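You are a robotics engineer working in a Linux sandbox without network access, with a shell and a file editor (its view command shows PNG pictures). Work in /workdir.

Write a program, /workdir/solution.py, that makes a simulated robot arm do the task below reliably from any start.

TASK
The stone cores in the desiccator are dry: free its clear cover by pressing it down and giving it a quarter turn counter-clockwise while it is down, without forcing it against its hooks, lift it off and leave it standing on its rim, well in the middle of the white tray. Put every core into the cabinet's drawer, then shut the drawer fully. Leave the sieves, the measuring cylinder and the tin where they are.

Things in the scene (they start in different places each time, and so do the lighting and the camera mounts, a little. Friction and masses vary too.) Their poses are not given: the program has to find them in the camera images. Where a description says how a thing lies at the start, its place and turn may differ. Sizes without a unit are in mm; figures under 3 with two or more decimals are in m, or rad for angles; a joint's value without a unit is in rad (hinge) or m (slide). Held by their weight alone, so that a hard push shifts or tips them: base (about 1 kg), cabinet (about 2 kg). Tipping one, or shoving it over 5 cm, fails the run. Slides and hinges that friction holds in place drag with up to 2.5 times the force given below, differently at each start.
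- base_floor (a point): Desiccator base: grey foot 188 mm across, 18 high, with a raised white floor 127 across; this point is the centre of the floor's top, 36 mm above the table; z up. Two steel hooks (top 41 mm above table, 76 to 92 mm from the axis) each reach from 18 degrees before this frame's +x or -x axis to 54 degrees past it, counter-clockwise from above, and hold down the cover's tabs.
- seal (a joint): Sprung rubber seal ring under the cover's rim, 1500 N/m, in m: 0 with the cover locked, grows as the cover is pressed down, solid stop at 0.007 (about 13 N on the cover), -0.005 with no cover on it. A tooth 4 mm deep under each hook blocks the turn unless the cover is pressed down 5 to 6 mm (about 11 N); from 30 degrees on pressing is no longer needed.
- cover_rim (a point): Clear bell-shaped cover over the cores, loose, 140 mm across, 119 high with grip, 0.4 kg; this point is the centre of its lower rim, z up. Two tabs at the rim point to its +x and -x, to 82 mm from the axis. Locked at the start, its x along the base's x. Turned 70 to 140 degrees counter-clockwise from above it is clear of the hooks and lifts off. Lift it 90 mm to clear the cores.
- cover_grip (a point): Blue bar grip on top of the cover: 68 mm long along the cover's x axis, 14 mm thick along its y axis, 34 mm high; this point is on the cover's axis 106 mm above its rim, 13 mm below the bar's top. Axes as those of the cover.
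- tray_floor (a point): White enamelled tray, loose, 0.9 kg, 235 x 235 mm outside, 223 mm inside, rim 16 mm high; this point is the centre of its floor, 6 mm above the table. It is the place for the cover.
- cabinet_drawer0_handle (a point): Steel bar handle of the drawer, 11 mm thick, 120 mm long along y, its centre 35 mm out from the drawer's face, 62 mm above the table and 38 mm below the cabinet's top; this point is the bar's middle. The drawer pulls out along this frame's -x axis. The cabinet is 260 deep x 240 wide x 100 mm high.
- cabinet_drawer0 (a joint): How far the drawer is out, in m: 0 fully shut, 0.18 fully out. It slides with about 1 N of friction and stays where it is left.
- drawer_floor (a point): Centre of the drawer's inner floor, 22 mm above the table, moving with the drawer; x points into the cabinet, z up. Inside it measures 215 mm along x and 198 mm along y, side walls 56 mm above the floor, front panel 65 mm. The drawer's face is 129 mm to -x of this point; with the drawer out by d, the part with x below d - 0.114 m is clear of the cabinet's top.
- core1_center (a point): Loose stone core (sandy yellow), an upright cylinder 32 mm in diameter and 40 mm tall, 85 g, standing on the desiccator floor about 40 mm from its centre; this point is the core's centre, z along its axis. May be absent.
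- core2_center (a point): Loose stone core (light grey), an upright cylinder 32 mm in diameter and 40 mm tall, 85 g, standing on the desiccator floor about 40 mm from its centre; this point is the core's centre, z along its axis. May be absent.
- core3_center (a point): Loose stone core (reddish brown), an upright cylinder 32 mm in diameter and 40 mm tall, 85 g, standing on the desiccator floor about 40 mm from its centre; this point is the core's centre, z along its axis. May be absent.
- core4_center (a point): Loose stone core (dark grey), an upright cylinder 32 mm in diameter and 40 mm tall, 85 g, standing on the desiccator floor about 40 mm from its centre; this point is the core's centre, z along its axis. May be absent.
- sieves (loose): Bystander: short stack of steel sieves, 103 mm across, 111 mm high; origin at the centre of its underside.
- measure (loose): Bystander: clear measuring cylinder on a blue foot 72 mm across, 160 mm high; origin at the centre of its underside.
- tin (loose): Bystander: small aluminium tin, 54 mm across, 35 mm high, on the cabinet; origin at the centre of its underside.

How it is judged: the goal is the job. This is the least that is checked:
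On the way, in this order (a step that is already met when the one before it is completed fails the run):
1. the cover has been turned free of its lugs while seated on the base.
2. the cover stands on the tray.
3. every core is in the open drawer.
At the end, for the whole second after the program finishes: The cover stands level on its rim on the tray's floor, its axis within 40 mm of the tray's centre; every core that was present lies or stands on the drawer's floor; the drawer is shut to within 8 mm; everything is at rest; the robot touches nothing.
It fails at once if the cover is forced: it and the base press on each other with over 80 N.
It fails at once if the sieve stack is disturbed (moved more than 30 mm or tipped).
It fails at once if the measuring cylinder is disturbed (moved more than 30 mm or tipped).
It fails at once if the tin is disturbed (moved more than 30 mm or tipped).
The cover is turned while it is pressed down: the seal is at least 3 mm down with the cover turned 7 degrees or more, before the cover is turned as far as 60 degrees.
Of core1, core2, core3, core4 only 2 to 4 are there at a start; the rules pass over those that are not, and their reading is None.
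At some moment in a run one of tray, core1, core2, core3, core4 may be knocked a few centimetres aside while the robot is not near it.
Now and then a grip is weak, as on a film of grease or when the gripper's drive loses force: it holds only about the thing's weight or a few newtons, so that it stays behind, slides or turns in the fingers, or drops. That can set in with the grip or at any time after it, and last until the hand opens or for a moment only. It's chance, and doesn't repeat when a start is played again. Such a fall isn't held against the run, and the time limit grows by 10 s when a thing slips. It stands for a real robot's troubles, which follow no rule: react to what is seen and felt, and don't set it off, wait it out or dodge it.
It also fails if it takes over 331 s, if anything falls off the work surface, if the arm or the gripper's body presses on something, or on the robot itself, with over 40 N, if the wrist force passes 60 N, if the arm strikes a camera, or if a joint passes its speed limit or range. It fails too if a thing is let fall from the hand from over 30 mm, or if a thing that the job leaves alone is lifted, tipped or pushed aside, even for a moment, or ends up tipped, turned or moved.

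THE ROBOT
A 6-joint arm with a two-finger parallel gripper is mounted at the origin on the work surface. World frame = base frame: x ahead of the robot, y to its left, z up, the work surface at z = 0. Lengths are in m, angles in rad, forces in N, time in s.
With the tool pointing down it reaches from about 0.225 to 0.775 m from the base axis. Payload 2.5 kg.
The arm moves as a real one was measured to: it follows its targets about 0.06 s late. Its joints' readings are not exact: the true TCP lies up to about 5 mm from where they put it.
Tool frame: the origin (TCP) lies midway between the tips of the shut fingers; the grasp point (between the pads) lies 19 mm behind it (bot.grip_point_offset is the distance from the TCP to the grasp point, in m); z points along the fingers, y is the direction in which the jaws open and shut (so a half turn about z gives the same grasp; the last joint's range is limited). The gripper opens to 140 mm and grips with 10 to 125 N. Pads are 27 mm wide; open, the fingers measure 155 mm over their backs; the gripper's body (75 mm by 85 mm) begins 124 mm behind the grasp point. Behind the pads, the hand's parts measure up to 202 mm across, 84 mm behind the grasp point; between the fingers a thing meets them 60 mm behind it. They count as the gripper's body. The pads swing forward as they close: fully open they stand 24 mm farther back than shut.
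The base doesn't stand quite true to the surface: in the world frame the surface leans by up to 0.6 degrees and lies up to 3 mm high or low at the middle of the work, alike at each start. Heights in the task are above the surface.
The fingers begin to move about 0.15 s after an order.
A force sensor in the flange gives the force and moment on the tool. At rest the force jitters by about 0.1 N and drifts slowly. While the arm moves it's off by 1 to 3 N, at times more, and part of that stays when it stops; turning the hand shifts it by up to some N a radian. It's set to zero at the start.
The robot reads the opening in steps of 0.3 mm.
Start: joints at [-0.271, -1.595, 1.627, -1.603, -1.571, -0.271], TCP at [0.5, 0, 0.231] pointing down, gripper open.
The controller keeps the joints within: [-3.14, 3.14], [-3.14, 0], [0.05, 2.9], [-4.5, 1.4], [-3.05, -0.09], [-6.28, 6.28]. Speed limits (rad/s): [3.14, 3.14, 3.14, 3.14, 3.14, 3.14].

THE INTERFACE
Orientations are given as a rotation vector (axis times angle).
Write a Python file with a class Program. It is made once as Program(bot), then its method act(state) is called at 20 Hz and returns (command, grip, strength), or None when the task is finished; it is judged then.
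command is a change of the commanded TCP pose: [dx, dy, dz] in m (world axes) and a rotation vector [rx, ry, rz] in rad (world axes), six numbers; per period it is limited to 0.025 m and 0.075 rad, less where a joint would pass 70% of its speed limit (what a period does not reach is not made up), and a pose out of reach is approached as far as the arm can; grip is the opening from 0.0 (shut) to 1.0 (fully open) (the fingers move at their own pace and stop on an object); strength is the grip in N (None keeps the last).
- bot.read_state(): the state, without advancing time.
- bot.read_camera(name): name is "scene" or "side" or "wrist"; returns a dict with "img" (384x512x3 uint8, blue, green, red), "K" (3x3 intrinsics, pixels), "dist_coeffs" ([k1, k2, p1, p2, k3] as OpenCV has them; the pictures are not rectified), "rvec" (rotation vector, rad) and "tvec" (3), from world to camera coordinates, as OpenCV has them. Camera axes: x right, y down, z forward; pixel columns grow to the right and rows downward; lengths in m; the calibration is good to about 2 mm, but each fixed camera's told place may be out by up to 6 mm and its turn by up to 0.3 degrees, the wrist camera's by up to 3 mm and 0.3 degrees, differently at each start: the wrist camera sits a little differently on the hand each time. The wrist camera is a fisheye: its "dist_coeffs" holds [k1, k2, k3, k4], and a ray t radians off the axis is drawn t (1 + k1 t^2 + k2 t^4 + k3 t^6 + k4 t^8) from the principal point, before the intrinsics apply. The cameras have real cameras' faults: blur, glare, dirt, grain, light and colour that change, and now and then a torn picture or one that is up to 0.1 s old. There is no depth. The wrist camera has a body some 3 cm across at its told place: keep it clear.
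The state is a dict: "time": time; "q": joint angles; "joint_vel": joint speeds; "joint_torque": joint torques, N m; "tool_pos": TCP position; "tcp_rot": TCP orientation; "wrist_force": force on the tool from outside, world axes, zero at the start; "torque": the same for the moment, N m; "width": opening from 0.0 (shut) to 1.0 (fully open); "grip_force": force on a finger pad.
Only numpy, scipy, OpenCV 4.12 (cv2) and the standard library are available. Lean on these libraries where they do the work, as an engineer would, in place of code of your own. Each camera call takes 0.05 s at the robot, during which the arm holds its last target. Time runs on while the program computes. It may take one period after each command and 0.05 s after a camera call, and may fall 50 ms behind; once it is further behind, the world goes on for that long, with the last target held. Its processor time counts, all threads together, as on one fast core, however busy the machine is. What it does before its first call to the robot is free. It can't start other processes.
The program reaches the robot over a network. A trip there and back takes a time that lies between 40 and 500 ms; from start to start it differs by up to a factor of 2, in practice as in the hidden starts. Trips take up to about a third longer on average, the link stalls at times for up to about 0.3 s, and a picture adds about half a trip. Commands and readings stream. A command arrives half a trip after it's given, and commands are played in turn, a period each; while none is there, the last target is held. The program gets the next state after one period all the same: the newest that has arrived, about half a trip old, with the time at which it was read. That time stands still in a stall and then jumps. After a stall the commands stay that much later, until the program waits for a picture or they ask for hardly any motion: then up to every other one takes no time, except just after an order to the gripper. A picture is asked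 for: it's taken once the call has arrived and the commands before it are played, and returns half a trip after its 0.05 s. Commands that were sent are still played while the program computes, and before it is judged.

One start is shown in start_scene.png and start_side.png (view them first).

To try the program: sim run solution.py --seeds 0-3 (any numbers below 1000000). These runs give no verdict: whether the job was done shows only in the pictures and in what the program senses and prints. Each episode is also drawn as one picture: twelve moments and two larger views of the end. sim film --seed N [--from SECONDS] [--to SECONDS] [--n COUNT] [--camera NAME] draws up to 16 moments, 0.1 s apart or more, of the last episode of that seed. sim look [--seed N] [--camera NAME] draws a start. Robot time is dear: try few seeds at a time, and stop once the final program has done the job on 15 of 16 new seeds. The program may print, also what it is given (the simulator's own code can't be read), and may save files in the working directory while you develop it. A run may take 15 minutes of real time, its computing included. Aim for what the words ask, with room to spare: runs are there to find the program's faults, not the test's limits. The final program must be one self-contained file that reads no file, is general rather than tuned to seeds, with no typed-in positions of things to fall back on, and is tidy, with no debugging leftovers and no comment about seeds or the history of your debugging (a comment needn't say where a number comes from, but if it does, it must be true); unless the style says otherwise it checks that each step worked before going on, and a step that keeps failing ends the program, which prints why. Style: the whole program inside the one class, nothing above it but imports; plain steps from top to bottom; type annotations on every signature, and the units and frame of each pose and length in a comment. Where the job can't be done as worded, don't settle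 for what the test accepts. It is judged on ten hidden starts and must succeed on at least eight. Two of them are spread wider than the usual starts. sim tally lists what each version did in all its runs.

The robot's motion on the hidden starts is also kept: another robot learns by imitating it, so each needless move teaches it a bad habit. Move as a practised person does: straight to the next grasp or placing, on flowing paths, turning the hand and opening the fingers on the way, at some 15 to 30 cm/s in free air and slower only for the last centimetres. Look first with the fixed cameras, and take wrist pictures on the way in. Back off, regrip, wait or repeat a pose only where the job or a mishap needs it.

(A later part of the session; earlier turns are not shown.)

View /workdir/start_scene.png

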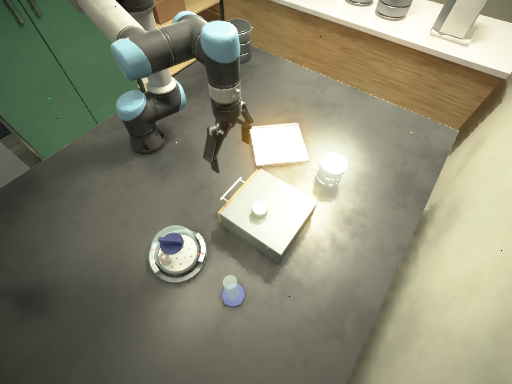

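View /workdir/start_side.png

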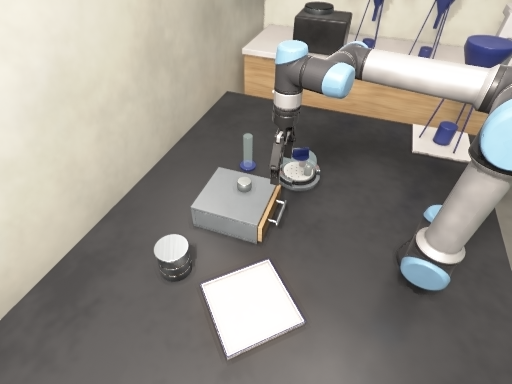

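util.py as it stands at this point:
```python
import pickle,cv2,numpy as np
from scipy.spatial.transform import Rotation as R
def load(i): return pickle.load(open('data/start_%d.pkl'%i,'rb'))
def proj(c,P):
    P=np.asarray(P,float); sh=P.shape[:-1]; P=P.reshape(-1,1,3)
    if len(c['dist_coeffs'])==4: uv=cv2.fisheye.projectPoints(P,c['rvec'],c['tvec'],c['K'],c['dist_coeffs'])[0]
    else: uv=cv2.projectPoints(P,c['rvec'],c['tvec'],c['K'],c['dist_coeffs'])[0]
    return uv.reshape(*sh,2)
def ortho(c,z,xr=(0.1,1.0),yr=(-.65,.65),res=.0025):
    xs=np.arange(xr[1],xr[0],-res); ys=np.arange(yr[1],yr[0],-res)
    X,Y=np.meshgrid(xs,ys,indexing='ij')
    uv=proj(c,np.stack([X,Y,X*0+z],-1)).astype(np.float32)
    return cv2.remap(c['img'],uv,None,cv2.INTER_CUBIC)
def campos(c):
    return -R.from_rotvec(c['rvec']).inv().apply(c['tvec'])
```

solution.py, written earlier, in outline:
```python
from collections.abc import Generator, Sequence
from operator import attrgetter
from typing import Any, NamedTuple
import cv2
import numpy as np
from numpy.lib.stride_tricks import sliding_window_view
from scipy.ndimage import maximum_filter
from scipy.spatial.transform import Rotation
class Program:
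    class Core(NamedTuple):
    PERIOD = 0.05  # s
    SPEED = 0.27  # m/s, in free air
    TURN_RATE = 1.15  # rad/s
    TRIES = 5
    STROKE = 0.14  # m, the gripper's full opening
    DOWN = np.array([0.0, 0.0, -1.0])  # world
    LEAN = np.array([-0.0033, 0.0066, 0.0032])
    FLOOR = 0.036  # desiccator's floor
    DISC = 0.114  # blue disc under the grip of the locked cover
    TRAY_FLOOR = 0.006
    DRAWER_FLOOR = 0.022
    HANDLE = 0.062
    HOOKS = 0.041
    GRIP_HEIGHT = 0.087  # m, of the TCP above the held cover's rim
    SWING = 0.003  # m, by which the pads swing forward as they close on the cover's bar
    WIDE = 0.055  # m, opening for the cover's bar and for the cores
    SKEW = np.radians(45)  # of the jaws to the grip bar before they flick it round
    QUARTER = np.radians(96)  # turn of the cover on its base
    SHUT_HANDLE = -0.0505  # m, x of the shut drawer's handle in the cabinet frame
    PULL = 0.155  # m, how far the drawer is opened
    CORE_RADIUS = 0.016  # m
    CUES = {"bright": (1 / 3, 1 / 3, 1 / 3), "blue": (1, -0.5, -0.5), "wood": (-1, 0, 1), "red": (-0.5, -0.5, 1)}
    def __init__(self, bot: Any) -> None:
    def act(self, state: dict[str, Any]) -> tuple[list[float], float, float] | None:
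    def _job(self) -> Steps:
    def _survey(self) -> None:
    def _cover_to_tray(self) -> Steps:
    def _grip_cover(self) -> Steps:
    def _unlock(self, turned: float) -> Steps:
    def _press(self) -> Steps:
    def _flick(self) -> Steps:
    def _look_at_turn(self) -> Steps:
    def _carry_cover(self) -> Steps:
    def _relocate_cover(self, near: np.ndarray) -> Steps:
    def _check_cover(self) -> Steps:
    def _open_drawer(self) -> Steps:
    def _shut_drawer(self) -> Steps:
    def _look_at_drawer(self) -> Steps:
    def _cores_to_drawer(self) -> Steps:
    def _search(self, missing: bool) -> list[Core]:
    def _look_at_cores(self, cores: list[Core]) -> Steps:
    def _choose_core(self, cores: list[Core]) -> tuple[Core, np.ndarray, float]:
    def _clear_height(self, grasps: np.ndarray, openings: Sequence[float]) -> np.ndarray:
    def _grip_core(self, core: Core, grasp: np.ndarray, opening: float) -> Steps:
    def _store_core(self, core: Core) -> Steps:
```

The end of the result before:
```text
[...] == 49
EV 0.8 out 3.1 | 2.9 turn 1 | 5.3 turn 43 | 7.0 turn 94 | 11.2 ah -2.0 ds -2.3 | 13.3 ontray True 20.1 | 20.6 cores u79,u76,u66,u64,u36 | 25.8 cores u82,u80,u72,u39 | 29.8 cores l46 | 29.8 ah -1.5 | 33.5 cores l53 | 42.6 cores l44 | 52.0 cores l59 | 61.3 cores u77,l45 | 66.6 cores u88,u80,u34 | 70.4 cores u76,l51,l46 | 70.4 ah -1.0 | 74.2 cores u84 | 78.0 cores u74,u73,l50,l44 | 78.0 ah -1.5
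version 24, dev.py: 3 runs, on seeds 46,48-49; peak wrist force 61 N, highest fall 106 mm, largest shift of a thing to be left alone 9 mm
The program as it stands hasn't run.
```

```bash
cd /workdir && python3 rep.py 48 t | cut -c1-150 | awk '$1<13' | tail -n +4; python3 -c "
import cv2; im=cv2.imread('pics/z.png'); cv2.imwrite('pics/z31.png',im[384:384*5])"; python3 rep.py 49 t 78.3 80 | cut -c1-150 | awk '$1>9' | tail -n +2
```

View /workdir/pics/z.png

View /workdir/pics/z31.png

```text
 3.71  20 cover_to_tray/grip_cover/unlock/press                      [380.5 300.5 105.5]   58 Fz 0.2..8.9 lat 3.9 w 55.1
 4.72   9 cover_to_tray/grip_cover/unlock/flick                      [380.5 300.5 107.5]   79 Fz 9.3..11.8 lat 19.0 w 47.4
 5.17   2 cover_to_tray/grip_cover/unlock/look_at_turn/look/hold     [380.5 300.5 107.5]   79 Fz 10.9..11.5 lat 7.5 w 25.8
 5.27   4 cover_to_tray/grip_cover/unlock/hold                       [380.5 300.5 107.5]   79 Fz 11.6..12.3 lat 2.1 w 12.1
 5.80  26 cover_to_tray/grip_cover/unlock/move                       [379.  299.  105.5]  124 Fz 2.4..13.2 lat 11.8 w 55.1
 7.11   9 cover_to_tray/grip_cover/unlock/flick                      [379.  299.  107.5]  145 Fz 6.9..11.1 lat 8.2 w 55.1
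 7.56   2 cover_to_tray/grip_cover/unlock/look_at_turn/look/hold     [379.  299.  107.5]  145 Fz 9.3..10.4 lat 14.3 w 47.4
 7.66   1 cover_to_tray/grip_cover/unlock                            [379.  299.  112.3]  145 Fz 9.5..9.5 lat 2.7 w 35.9
 8.15  19 cover_to_tray/grip_cover/unlock/move                       [377.7 297.4 112.3]  179 Fz 4.9..11.9 lat 2.3 w 12.1
 9.09   2 cover_to_tray/grip_cover/unlock/look_at_turn/look/hold     [377.7 297.4 112.3]  179 Fz 5.2..5.4 lat 2.4 w 12.1
 9.20  17 cover_to_tray/grip_cover/unlock/move                       [377.1 295.8 112.3]  206 Fz 4.6..6.5 lat 3.1 w 12.1
10.38   2 cover_to_tray/grip_cover/unlock/look_at_turn/look/hold     [377.1 295.8 112.3]  206 Fz 4.4..5.9 lat 1.6 w 12.1
10.48  17 cover_to_tray/grip_cover/unlock/move                       [377.3 294.1 112.3]  234 Fz 4.9..5.8 lat 4.3 w 12.1
11.62   2 cover_to_tray/grip_cover/unlock/look_at_turn/look/hold     [377.3 294.1 112.3]  234 Fz 4.9..5.2 lat 2.6 w 12.1
11.73  63 cover_to_tray/carry_cover/move                             [ 530. -312.  153.]   90 Fz -7.4..5.3 lat 6.4 w 12.1
touch [(-0.2,)]
scores survey:0.59 survey:0.60 survey:0.63 survey:0.71 survey:0.59 survey:0.99 see_handle:0.79 see_handle:0.62 see_handle:0.86 grip_cover:0.58 grip_co
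10.82   2 cover_to_tray/carry_cover/look/hold                        [ 512. -480.  153.]   88 Fz -4.1..-3.6 lat 1.8 w 12.1
10.92  17 cover_to_tray/carry_cover/move                             [ 506.  -506.    92.5]   88 Fz -5.8..-3.1 lat 1.2 w 12.1
12.07  15 cover_to_tray/carry_cover/feel                             [ 506. -506.   89.]   88 Fz -5.7..0.1 lat 1.1 w 12.1
12.80   1 cover_to_tray/carry_cover/hold                             [ 506. -506.   89.]   88 Fz 2.4..2.4 lat 1.7 w 12.1
12.87   2 cover_to_tray/carry_cover/look/hold                        [ 506. -506.   89.]   88 Fz 7.0..9.6 lat 5.2 w 12.1
12.97  56 open_drawer/move                                           [535.  -71.5  47.8]   88 Fz -2.9..8.6 lat 4.4 w 35.9
16.06   4 open_drawer/close/hold                                     [535.  -71.5  47.8]   88 Fz -1.5..-0.6 lat 0.1 w 35.9
16.25   5 open_drawer/close                                          [535.  -71.5  47.8]   88 Fz -0.4..0.3 lat 0.1 w 17.8
16.51  26 open_drawer/move                                           [383.1 -67.5  47.3]   88 Fz -4.8..0.2 lat 3.8 w 9.9
17.81   5 open_drawer/hold                                           [383.1 -67.5  47.3]   88 Fz -2.6..-1.0 lat 2.6 w 9.9
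18.06  43 cores_to_drawer/look_at_cores/move                         [361.4 333.6 150. ]   -2 Fz -2.1..2.5 lat 2.7 w 55.1
20.19   2 cores_to_drawer/look_at_cores/look/hold                    [361.4 333.6 150. ]   -2 Fz 0.3..0.3 lat 0.9 w 55.1
20.31  26 cores_to_drawer/grip_core/move                             [495.2 320.   48.5]   -2 Fz -1.9..2.0 lat 1.4 w 55.1
21.99   4 cores_to_drawer/grip_core/close/hold                       [495.2 320.   48.5]   -2 Fz -1.0..-0.7 lat 0.2 w 55.1
22.18   5 cores_to_drawer/grip_core/close                            [495.2 320.   48.5]   -2 Fz -1.0..-0.4 lat 0.1 w 36.7
22.44  28 cores_to_drawer/store_core/move                            [488.3  94.4 135. ]   -2 Fz -3.4..1.4 lat 1.0 w 0.0
23.84  31 cores_to_drawer/look_at_cores/move                         [366.2 372.3 130. ]   -2 Fz -1.9..2.4 lat 1.2 w 55.1
25.39   2 cores_to_drawer/look_at_cores/look/hold                    [366.2 372.3 130. ]   -2 Fz -0.7..0.0 lat 1.0 w 55.1
25.49  22 cores_to_drawer/grip_core/move                             [456.4 369.5  48.5]   -2 Fz -1.5..1.4 lat 1.0 w 55.1
26.96   4 cores_to_drawer/grip_core/close/hold                       [456.4 369.5  48.5]   -2 Fz -0.8..-0.1 lat 0.2 w 55.1
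27.17   5 cores_to_drawer/grip_core/close                            [456.4 369.5  48.5]   -2 Fz -0.1..0.0 lat 0.1 w 36.7
27.42  40 cores_to_drawer/store_core/move                            [485.7   9.8 135. ]   -2 Fz -4.1..1.0 lat 2.4 w 31.2
29.42   2 cores_to_drawer/store_core/look/hold                       [485.7   9.8 135. ]   -2 Fz -1.4..-0.0 lat 1.3 w 31.2
29.52  27 cores_to_drawer/store_core                                 [ 545.6 -106.8   33.4]   -2 Fz -2.6..0.7 lat 1.3 w 31.2
31.10   3 cores_to_drawer/store_core/hold                            [ 545.6 -106.8   33.4]   -2 Fz -0.9..-0.5 lat 0.1 w 31.2
31.31  35 cores_to_drawer/look_at_cores/move                         [399.4 130.  150. ]   -2 Fz -2.5..2.4 lat 1.0 w 55.1
33.05   2 cores_to_drawer/look_at_cores/look/hold                    [399.4 130.  150. ]   -2 Fz -1.2..0.7 lat 1.1 w 55.1
33.15  37 cores_to_drawer/grip_core/move                             [484.3 173.9  31. ]  -61 Fz -1.9..3.0 lat 0.9 w 78.1
35.42  76 cores_to_drawer/grip_core/feel                             [484.3 173.9   3.2]  -61 Fz -0.6..1.2 lat 0.2 w 78.1
39.22   4 cores_to_drawer/grip_core/close/hold                       [484.3 173.9   3.2]  -61 Fz -0.0..1.0 lat 0.2 w 78.1
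39.42   7 cores_to_drawer/grip_core/close                            [484.3 173.9   3.2]  -61 Fz 0.2..1.0 lat 1.3 w 34.8
39.76  33 cores_to_drawer/store_core/move                            [485.6  12.8 135. ]   -3 Fz -3.2..2.3 lat 0.8 w 0.0
41.42  15 cores_to_drawer/look_at_cores/move                         [395.6  31.2 150. ]   -2 Fz -0.9..1.0 lat 1.2 w 55.1
42.17   2 cores_to_drawer/look_at_cores/look/hold                    [395.6  31.2 150. ]   -2 Fz -0.2..0.7 lat 1.0 w 55.1
42.27  43 cores_to_drawer/grip_core/move                             [463.   77.5  30.3]   78 Fz -2.1..2.1 lat 0.8 w 78.1
44.78  83 cores_to_drawer/grip_core/feel                             [463.   77.5   2.5]   78 Fz -1.1..0.7 lat 0.2 w 78.1
48.93   4 cores_to_drawer/grip_core/close/hold                       [463.   77.5   2.5]   78 Fz -0.2..1.0 lat 0.1 w 78.1
49.13   6 cores_to_drawer/grip_core/close                            [463.   77.5   2.5]   78 Fz 0.4..1.0 lat 0.1 w 55.6
49.43   5 cores_to_drawer/grip_core/hold                             [463.   77.5   2.5]   78 Fz 1.5..3.2 lat 0.8 w 39.2
49.67  40 cores_to_drawer/look_at_cores/move                         [373.1  79.9 150. ]   -2 Fz -3.2..2.0 lat 0.5 w 55.1
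51.68   2 cores_to_drawer/look_at_cores/look/hold                    [373.1  79.9 150. ]   -2 Fz 0.4..0.5 lat 0.2 w 55.1
51.78  43 cores_to_drawer/grip_core/move                             [465.5  76.3  30.5]   78 Fz -1.3..2.3 lat 0.3 w 78.1
54.07  81 cores_to_drawer/grip_core/feel                             [465.5  76.3   2.7]   78 Fz -1.3..1.5 lat 0.2 w 78.1
58.31   4 cores_to_drawer/grip_core/close/hold                       [465.5  76.3   2.7]   78 Fz -0.3..0.4 lat 0.1 w 78.1
58.52   6 cores_to_drawer/grip_core/close                            [465.5  76.3   2.7]   78 Fz 0.2..0.8 lat 0.1 w 47.4
58.82  41 cores_to_drawer/store_core/move                            [485.7   9.8 135. ]   -2 Fz -3.6..3.8 lat 0.9 w 39.5
60.87   2 cores_to_drawer/store_core/look/hold                       [485.7   9.8 135. ]   -2 Fz -1.1..-1.1 lat 0.2 w 39.5
60.98  26 cores_to_drawer/store_core                                 [ 497.7 -105.5   35.5]   -2 Fz -4.0..0.8 lat 1.3 w 39.5
62.57  23 cores_to_drawer/store_core/feel                            [ 497.7 -105.5   29.6]   -2 Fz -1.9..5.5 lat 2.8 w 39.5
63.72   3 cores_to_drawer/store_core/hold                            [ 497.7 -105.5   29.6]   -2 Fz 7.8..15.3 lat 4.9 w 39.5
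63.87  47 cores_to_drawer/look_at_cores/move                         [359.7 308.9 130. ]  -11 Fz -3.3..14.0 lat 4.3 w 55.1
66.22   2 cores_to_drawer/look_at_cores/look/hold                    [359.7 308.9 130. ]  -11 Fz -0.7..0.1 lat 1.0 w 55.1
66.32  22 cores_to_drawer/grip_core/move                             [448.3 290.8  48.3]  -11 Fz -1.9..0.9 lat 1.1 w 55.1
67.81   4 cores_to_drawer/grip_core/close/hold                       [448.3 290.8  48.3]  -11 Fz -0.6..0.7 lat 0.2 w 55.1
68.01   5 cores_to_drawer/grip_core/close                            [448.3 290.8  48.3]  -11 Fz -0.5..0.3 lat 0.1 w 41.1
68.25  35 cores_to_drawer/store_core/move                            [485.7   9.8 135. ]   -2 Fz -2.7..8.3 lat 6.3 w 31.2
70.00   2 cores_to_drawer/store_core/look/hold                       [485.7   9.8 135. ]   -2 Fz -1.5..-1.3 lat 0.9 w 31.2
70.11  21 cores_to_drawer/store_core                                 [499.5 -35.6  33.7]   -2 Fz -2.1..1.2 lat 1.1 w 31.2
71.47   3 cores_to_drawer/store_core/hold                            [499.5 -35.6  33.7]   -2 Fz -1.4..-0.4 lat 0.2 w 31.2
71.62  43 cores_to_drawer/look_at_cores/move                         [365.8 332.1 130. ]   -2 Fz -3.1..3.0 lat 1.1 w 55.1
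73.77   2 cores_to_drawer/look_at_cores/look/hold                    [365.8 332.1 130. ]   -2 Fz -0.6..-0.5 lat 1.0 w 55.1
73.87  20 cores_to_drawer/grip_core/move                             [415.8 330.8  48.4]   -2 Fz -2.5..1.3 lat 0.9 w 55.1
75.23   4 cores_to_drawer/grip_core/close/hold                       [415.8 330.8  48.4]   -2 Fz -0.9..0.6 lat 0.2 w 55.1
75.43   5 cores_to_drawer/grip_core/close                            [415.8 330.8  48.4]   -2 Fz 0.5..0.6 lat 0.2 w 38.9
75.67  38 cores_to_drawer/store_core/move                            [485.7   9.8 135. ]   -2 Fz -2.7..2.2 lat 1.2 w 31.2
77.58   2 cores_to_drawer/store_core/look/hold                       [485.7   9.8 135. ]   -2 Fz -1.2..-0.9 lat 1.3 w 31.2
77.68   3 cores_to_drawer/store_core                                 [488.2   6.4 133.7]   -2 Fz -0.1..0.5 lat 0.8 w 31.2
```

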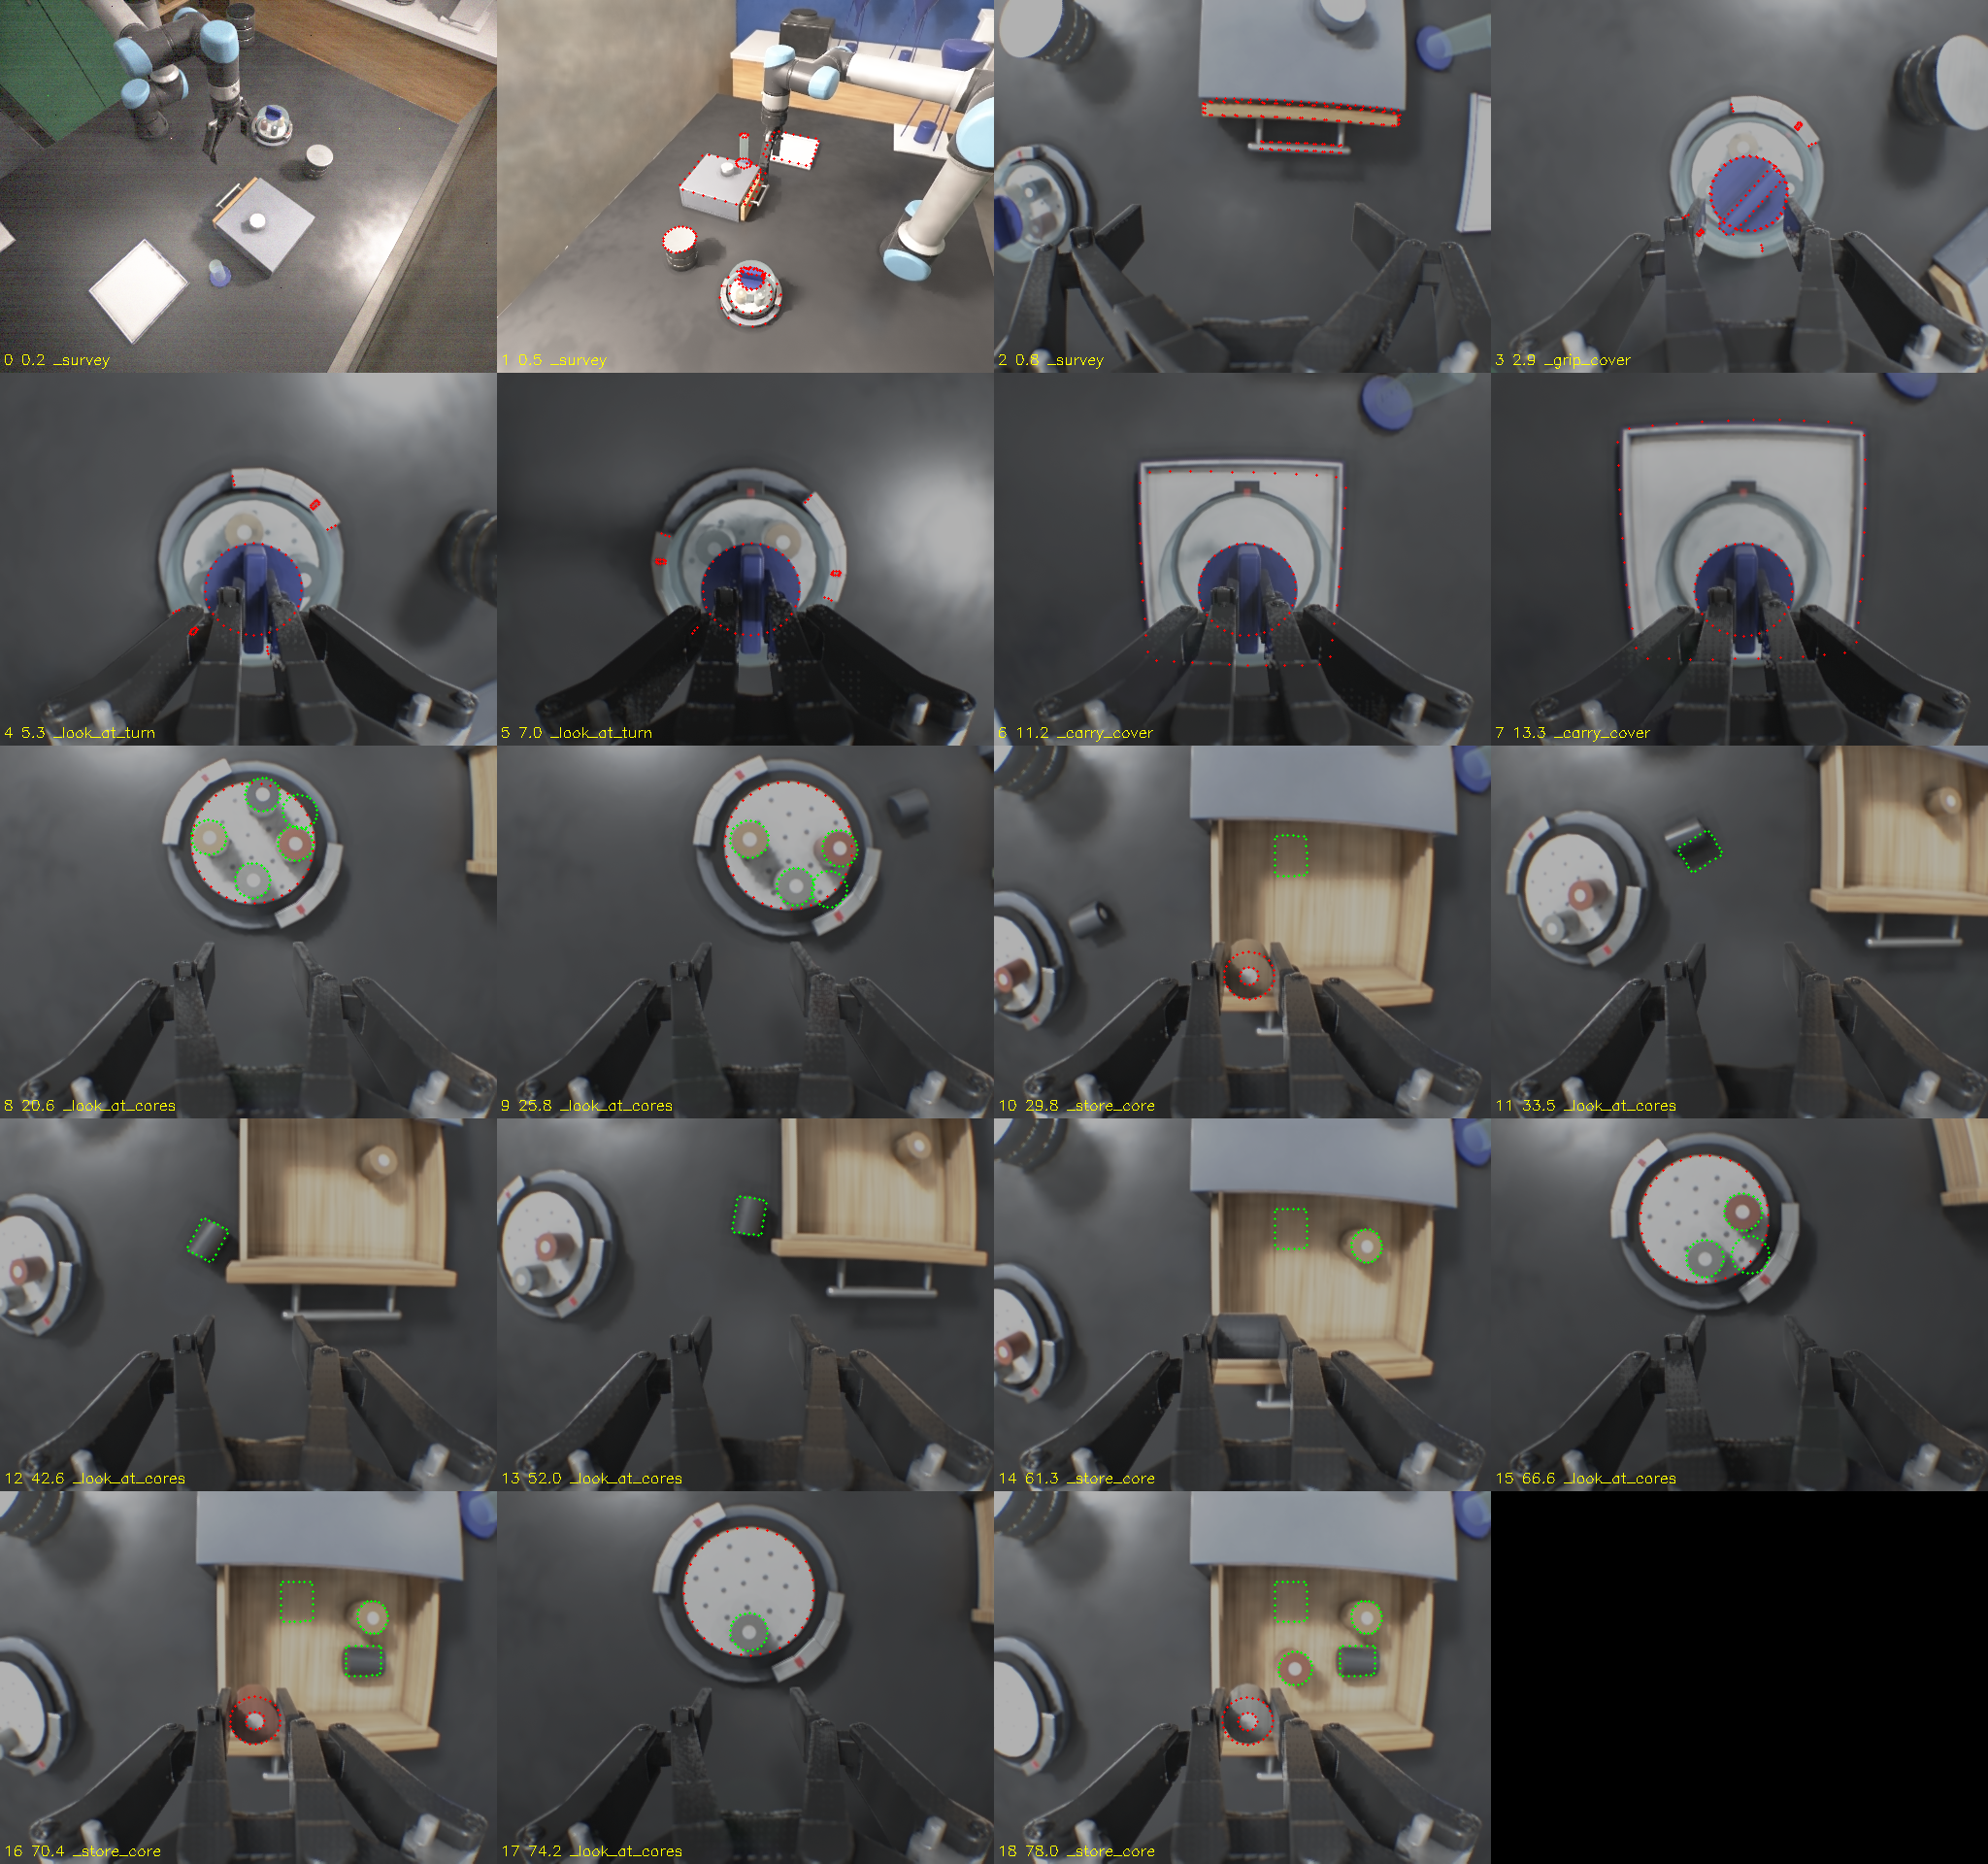

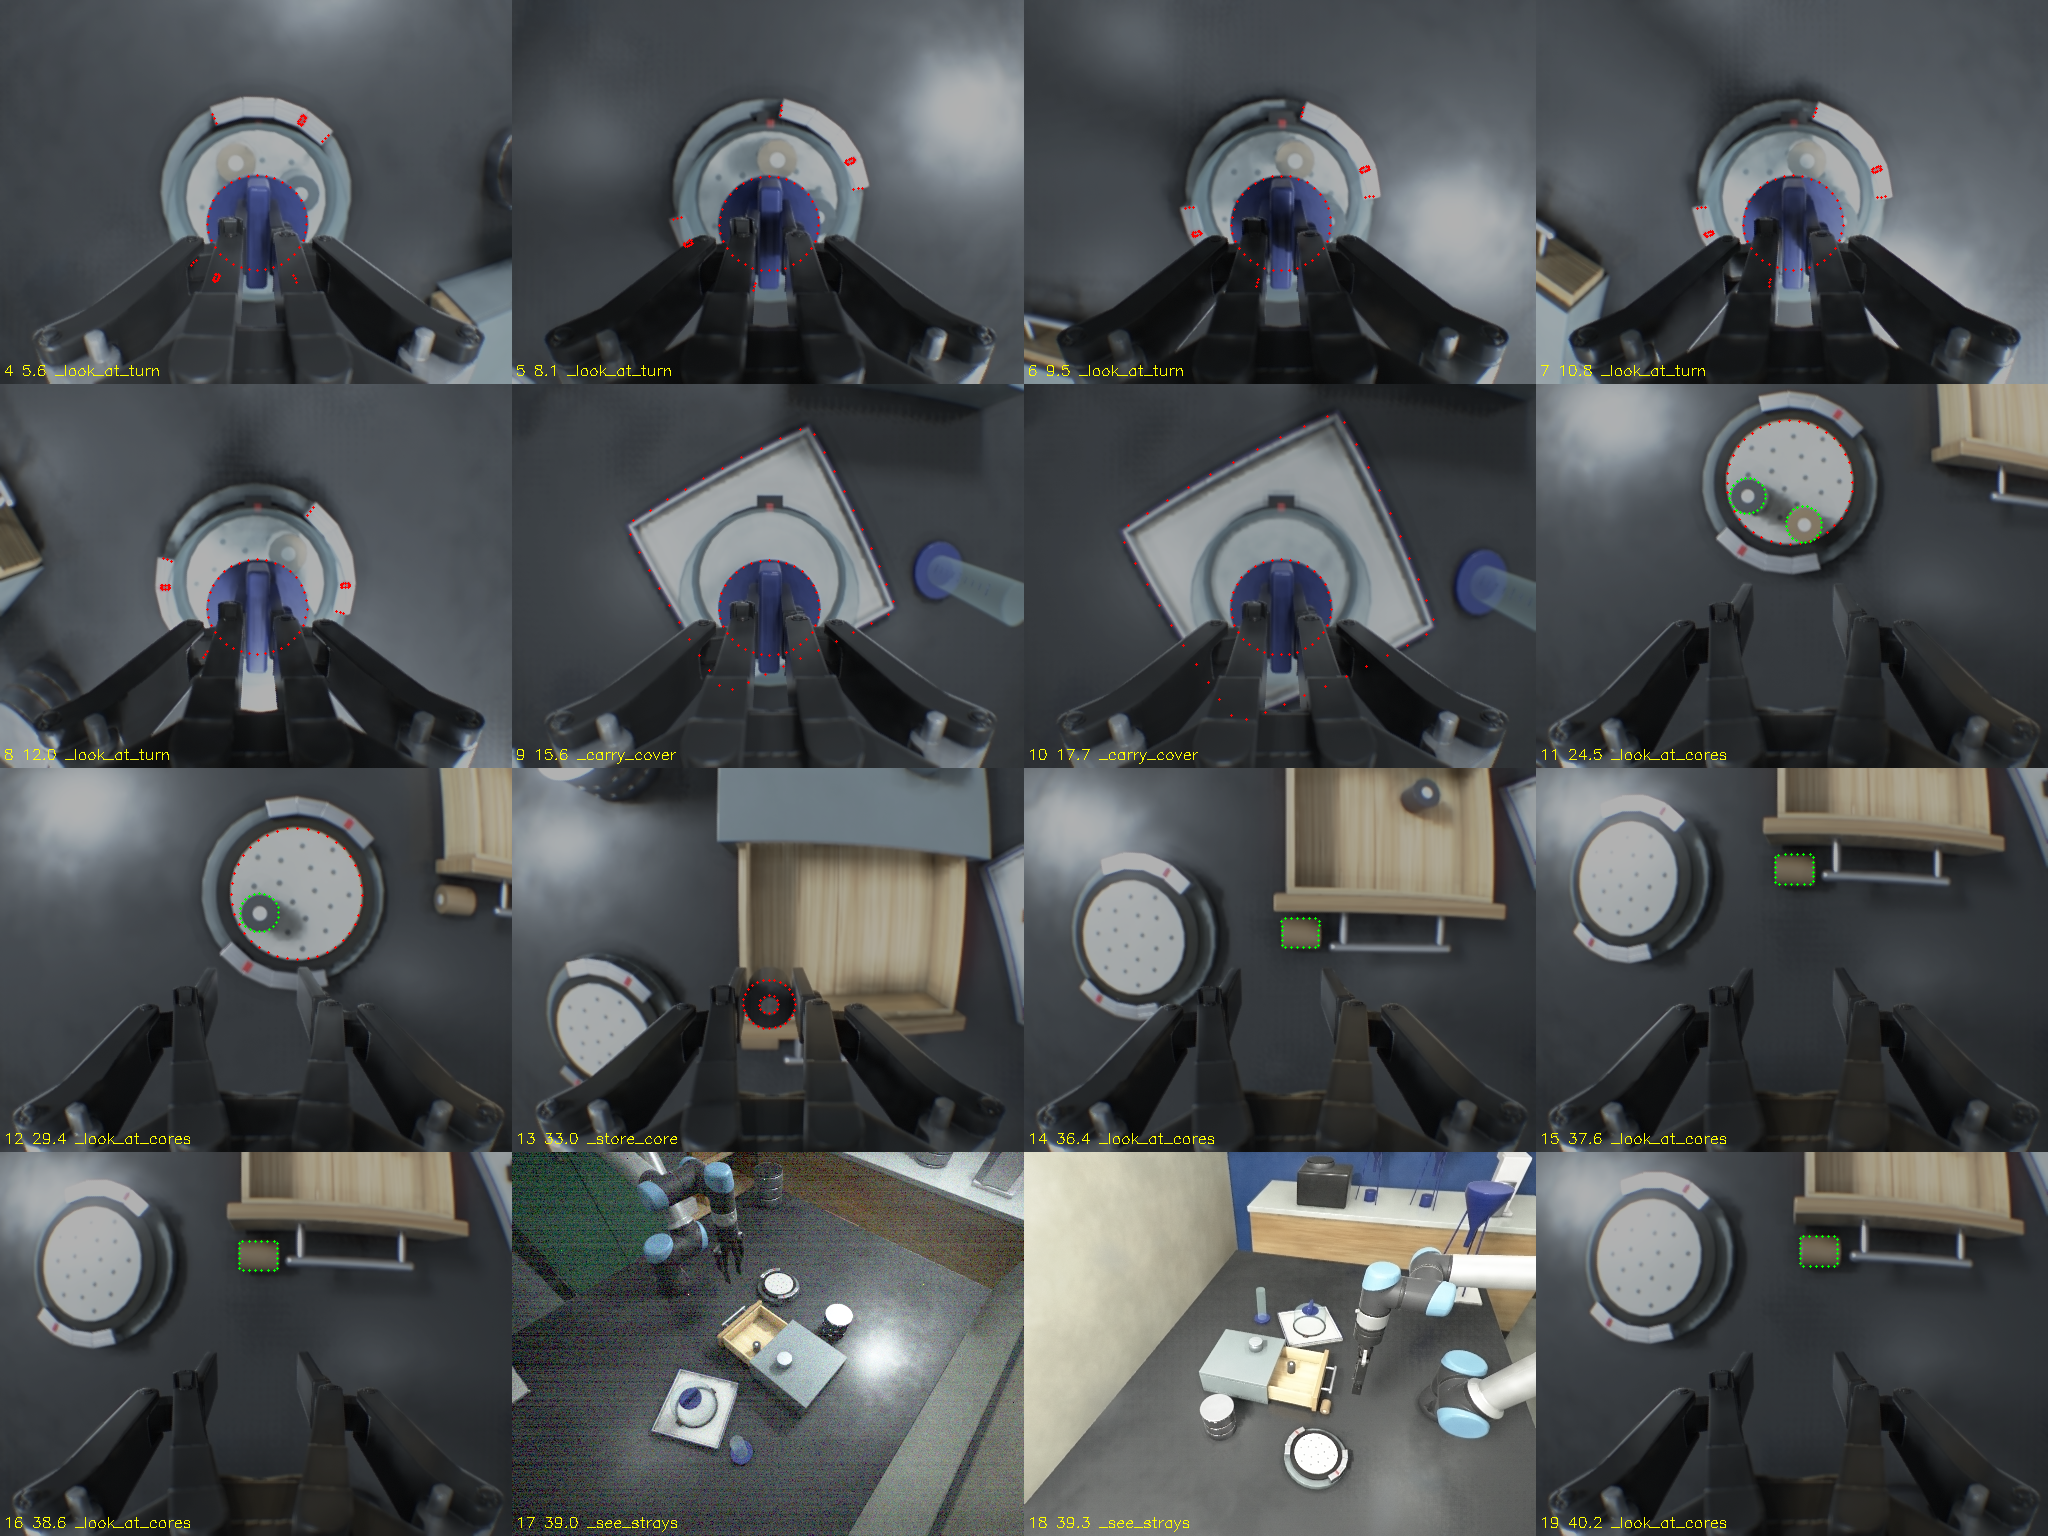

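```bash
cd /workdir && cat > t7.py <<'P'
from util import *; import glob,sys
from solution import Program
np.set_printoptions(precision=1,suppress=True,linewidth=200)
class B:
    def read_state(s): return dict(tool_pos=np.zeros(3),tcp_rot=[np.pi,0,0])
    def read_camera(s,n): return s.q
b=B(); P=Program(b)
def pic(p): b.q=p[2]; return P._picture('')
o=(0.016,'bright',P._box(.234,.234,10)); flip=lambda w:(0.016,'bright',P._box(w,w,10)+[0,0,np.pi])
models={'outer':([o],384),'crop':([o],255),'crop+rim':([o,flip(.223)],255),'crop+rim2':([o,o,flip(.222)],255),'crop232':([(0.016,'bright',P._box(.232,.232,10))],255)}
R_={k:[] for k in models}
for f in sorted(glob.glob('keep/r*.pkl')+glob.glob('sc/r*.pkl')+glob.glob('sd/r*.pkl')+glob.glob('data/r[34]?.pkl')):
    d=pickle.load(open(f,'rb')); ps=[p for p in d['pics'] if p[1]=='_carry_cover']
    if len(ps)<2: continue
    t=d['finds'][1][3]; vs=[pic(p) for p in ps[:2]]
    for k,(m,rows) in models.items():
        r=[P._find([{**v,'log':v['log'][:rows]}],m,t,.1,.002,np.radians(np.arange(0,90,3))) for v in vs]
        R_[k].append([1e3*np.linalg.norm(r[0][0][:2]-r[1][0][:2]),1e3*np.linalg.norm(r[0][0][:2]-t[:2]),*[100*x[1] for x in r]])
        if '49' in f: print(k,r[0][0]*1e3,r[1][0]*1e3)
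for k,v in R_.items(): print(k,len(v),np.mean(v,0),np.sort(np.array(v)[:,0])[-4:],np.max(v,0)[1],np.min(v,0)[2:])
P
python3 t7.py
```

```text
outer [ 506.  -506.     0.  1518.4] [ 508. -488.    0.    0.]
crop [ 508. -490.    0.    0.] [ 508. -490.    0.    0.]
crop+rim [ 506.  -492.     0.  1518.4] [ 506.  -492.     0.  1518.4]
crop+rim2 [ 506.  -492.     0.  1518.4] [ 506.  -490.     0.  1518.4]
crop232 [ 508. -490.    0.    0.] [ 508. -490.    0.    0.]
outer 31 [ 1.4  9.3 60.3 60.1] [ 2.   2.   2.  18.1] 26.683328128252693 [50.1 45.8]
crop 31 [ 0.5  8.9 56.5 52.2] [2. 2. 2. 2.] 17.204650534085268 [47.2 45.1]
crop+rim 31 [ 0.3  9.  36.1 34.5] [2. 2. 2. 2.] 17.204650534085268 [22.5 21.5]
crop+rim2 31 [ 0.5  8.8 43.5 40.8] [2. 2. 2. 2.] 17.204650534085268 [31.7 29.8]
crop232 31 [ 0.9  8.1 56.2 52. ] [ 2.   2.   2.8 10. ] 17.204650534085268 [44.3 38.4]
```

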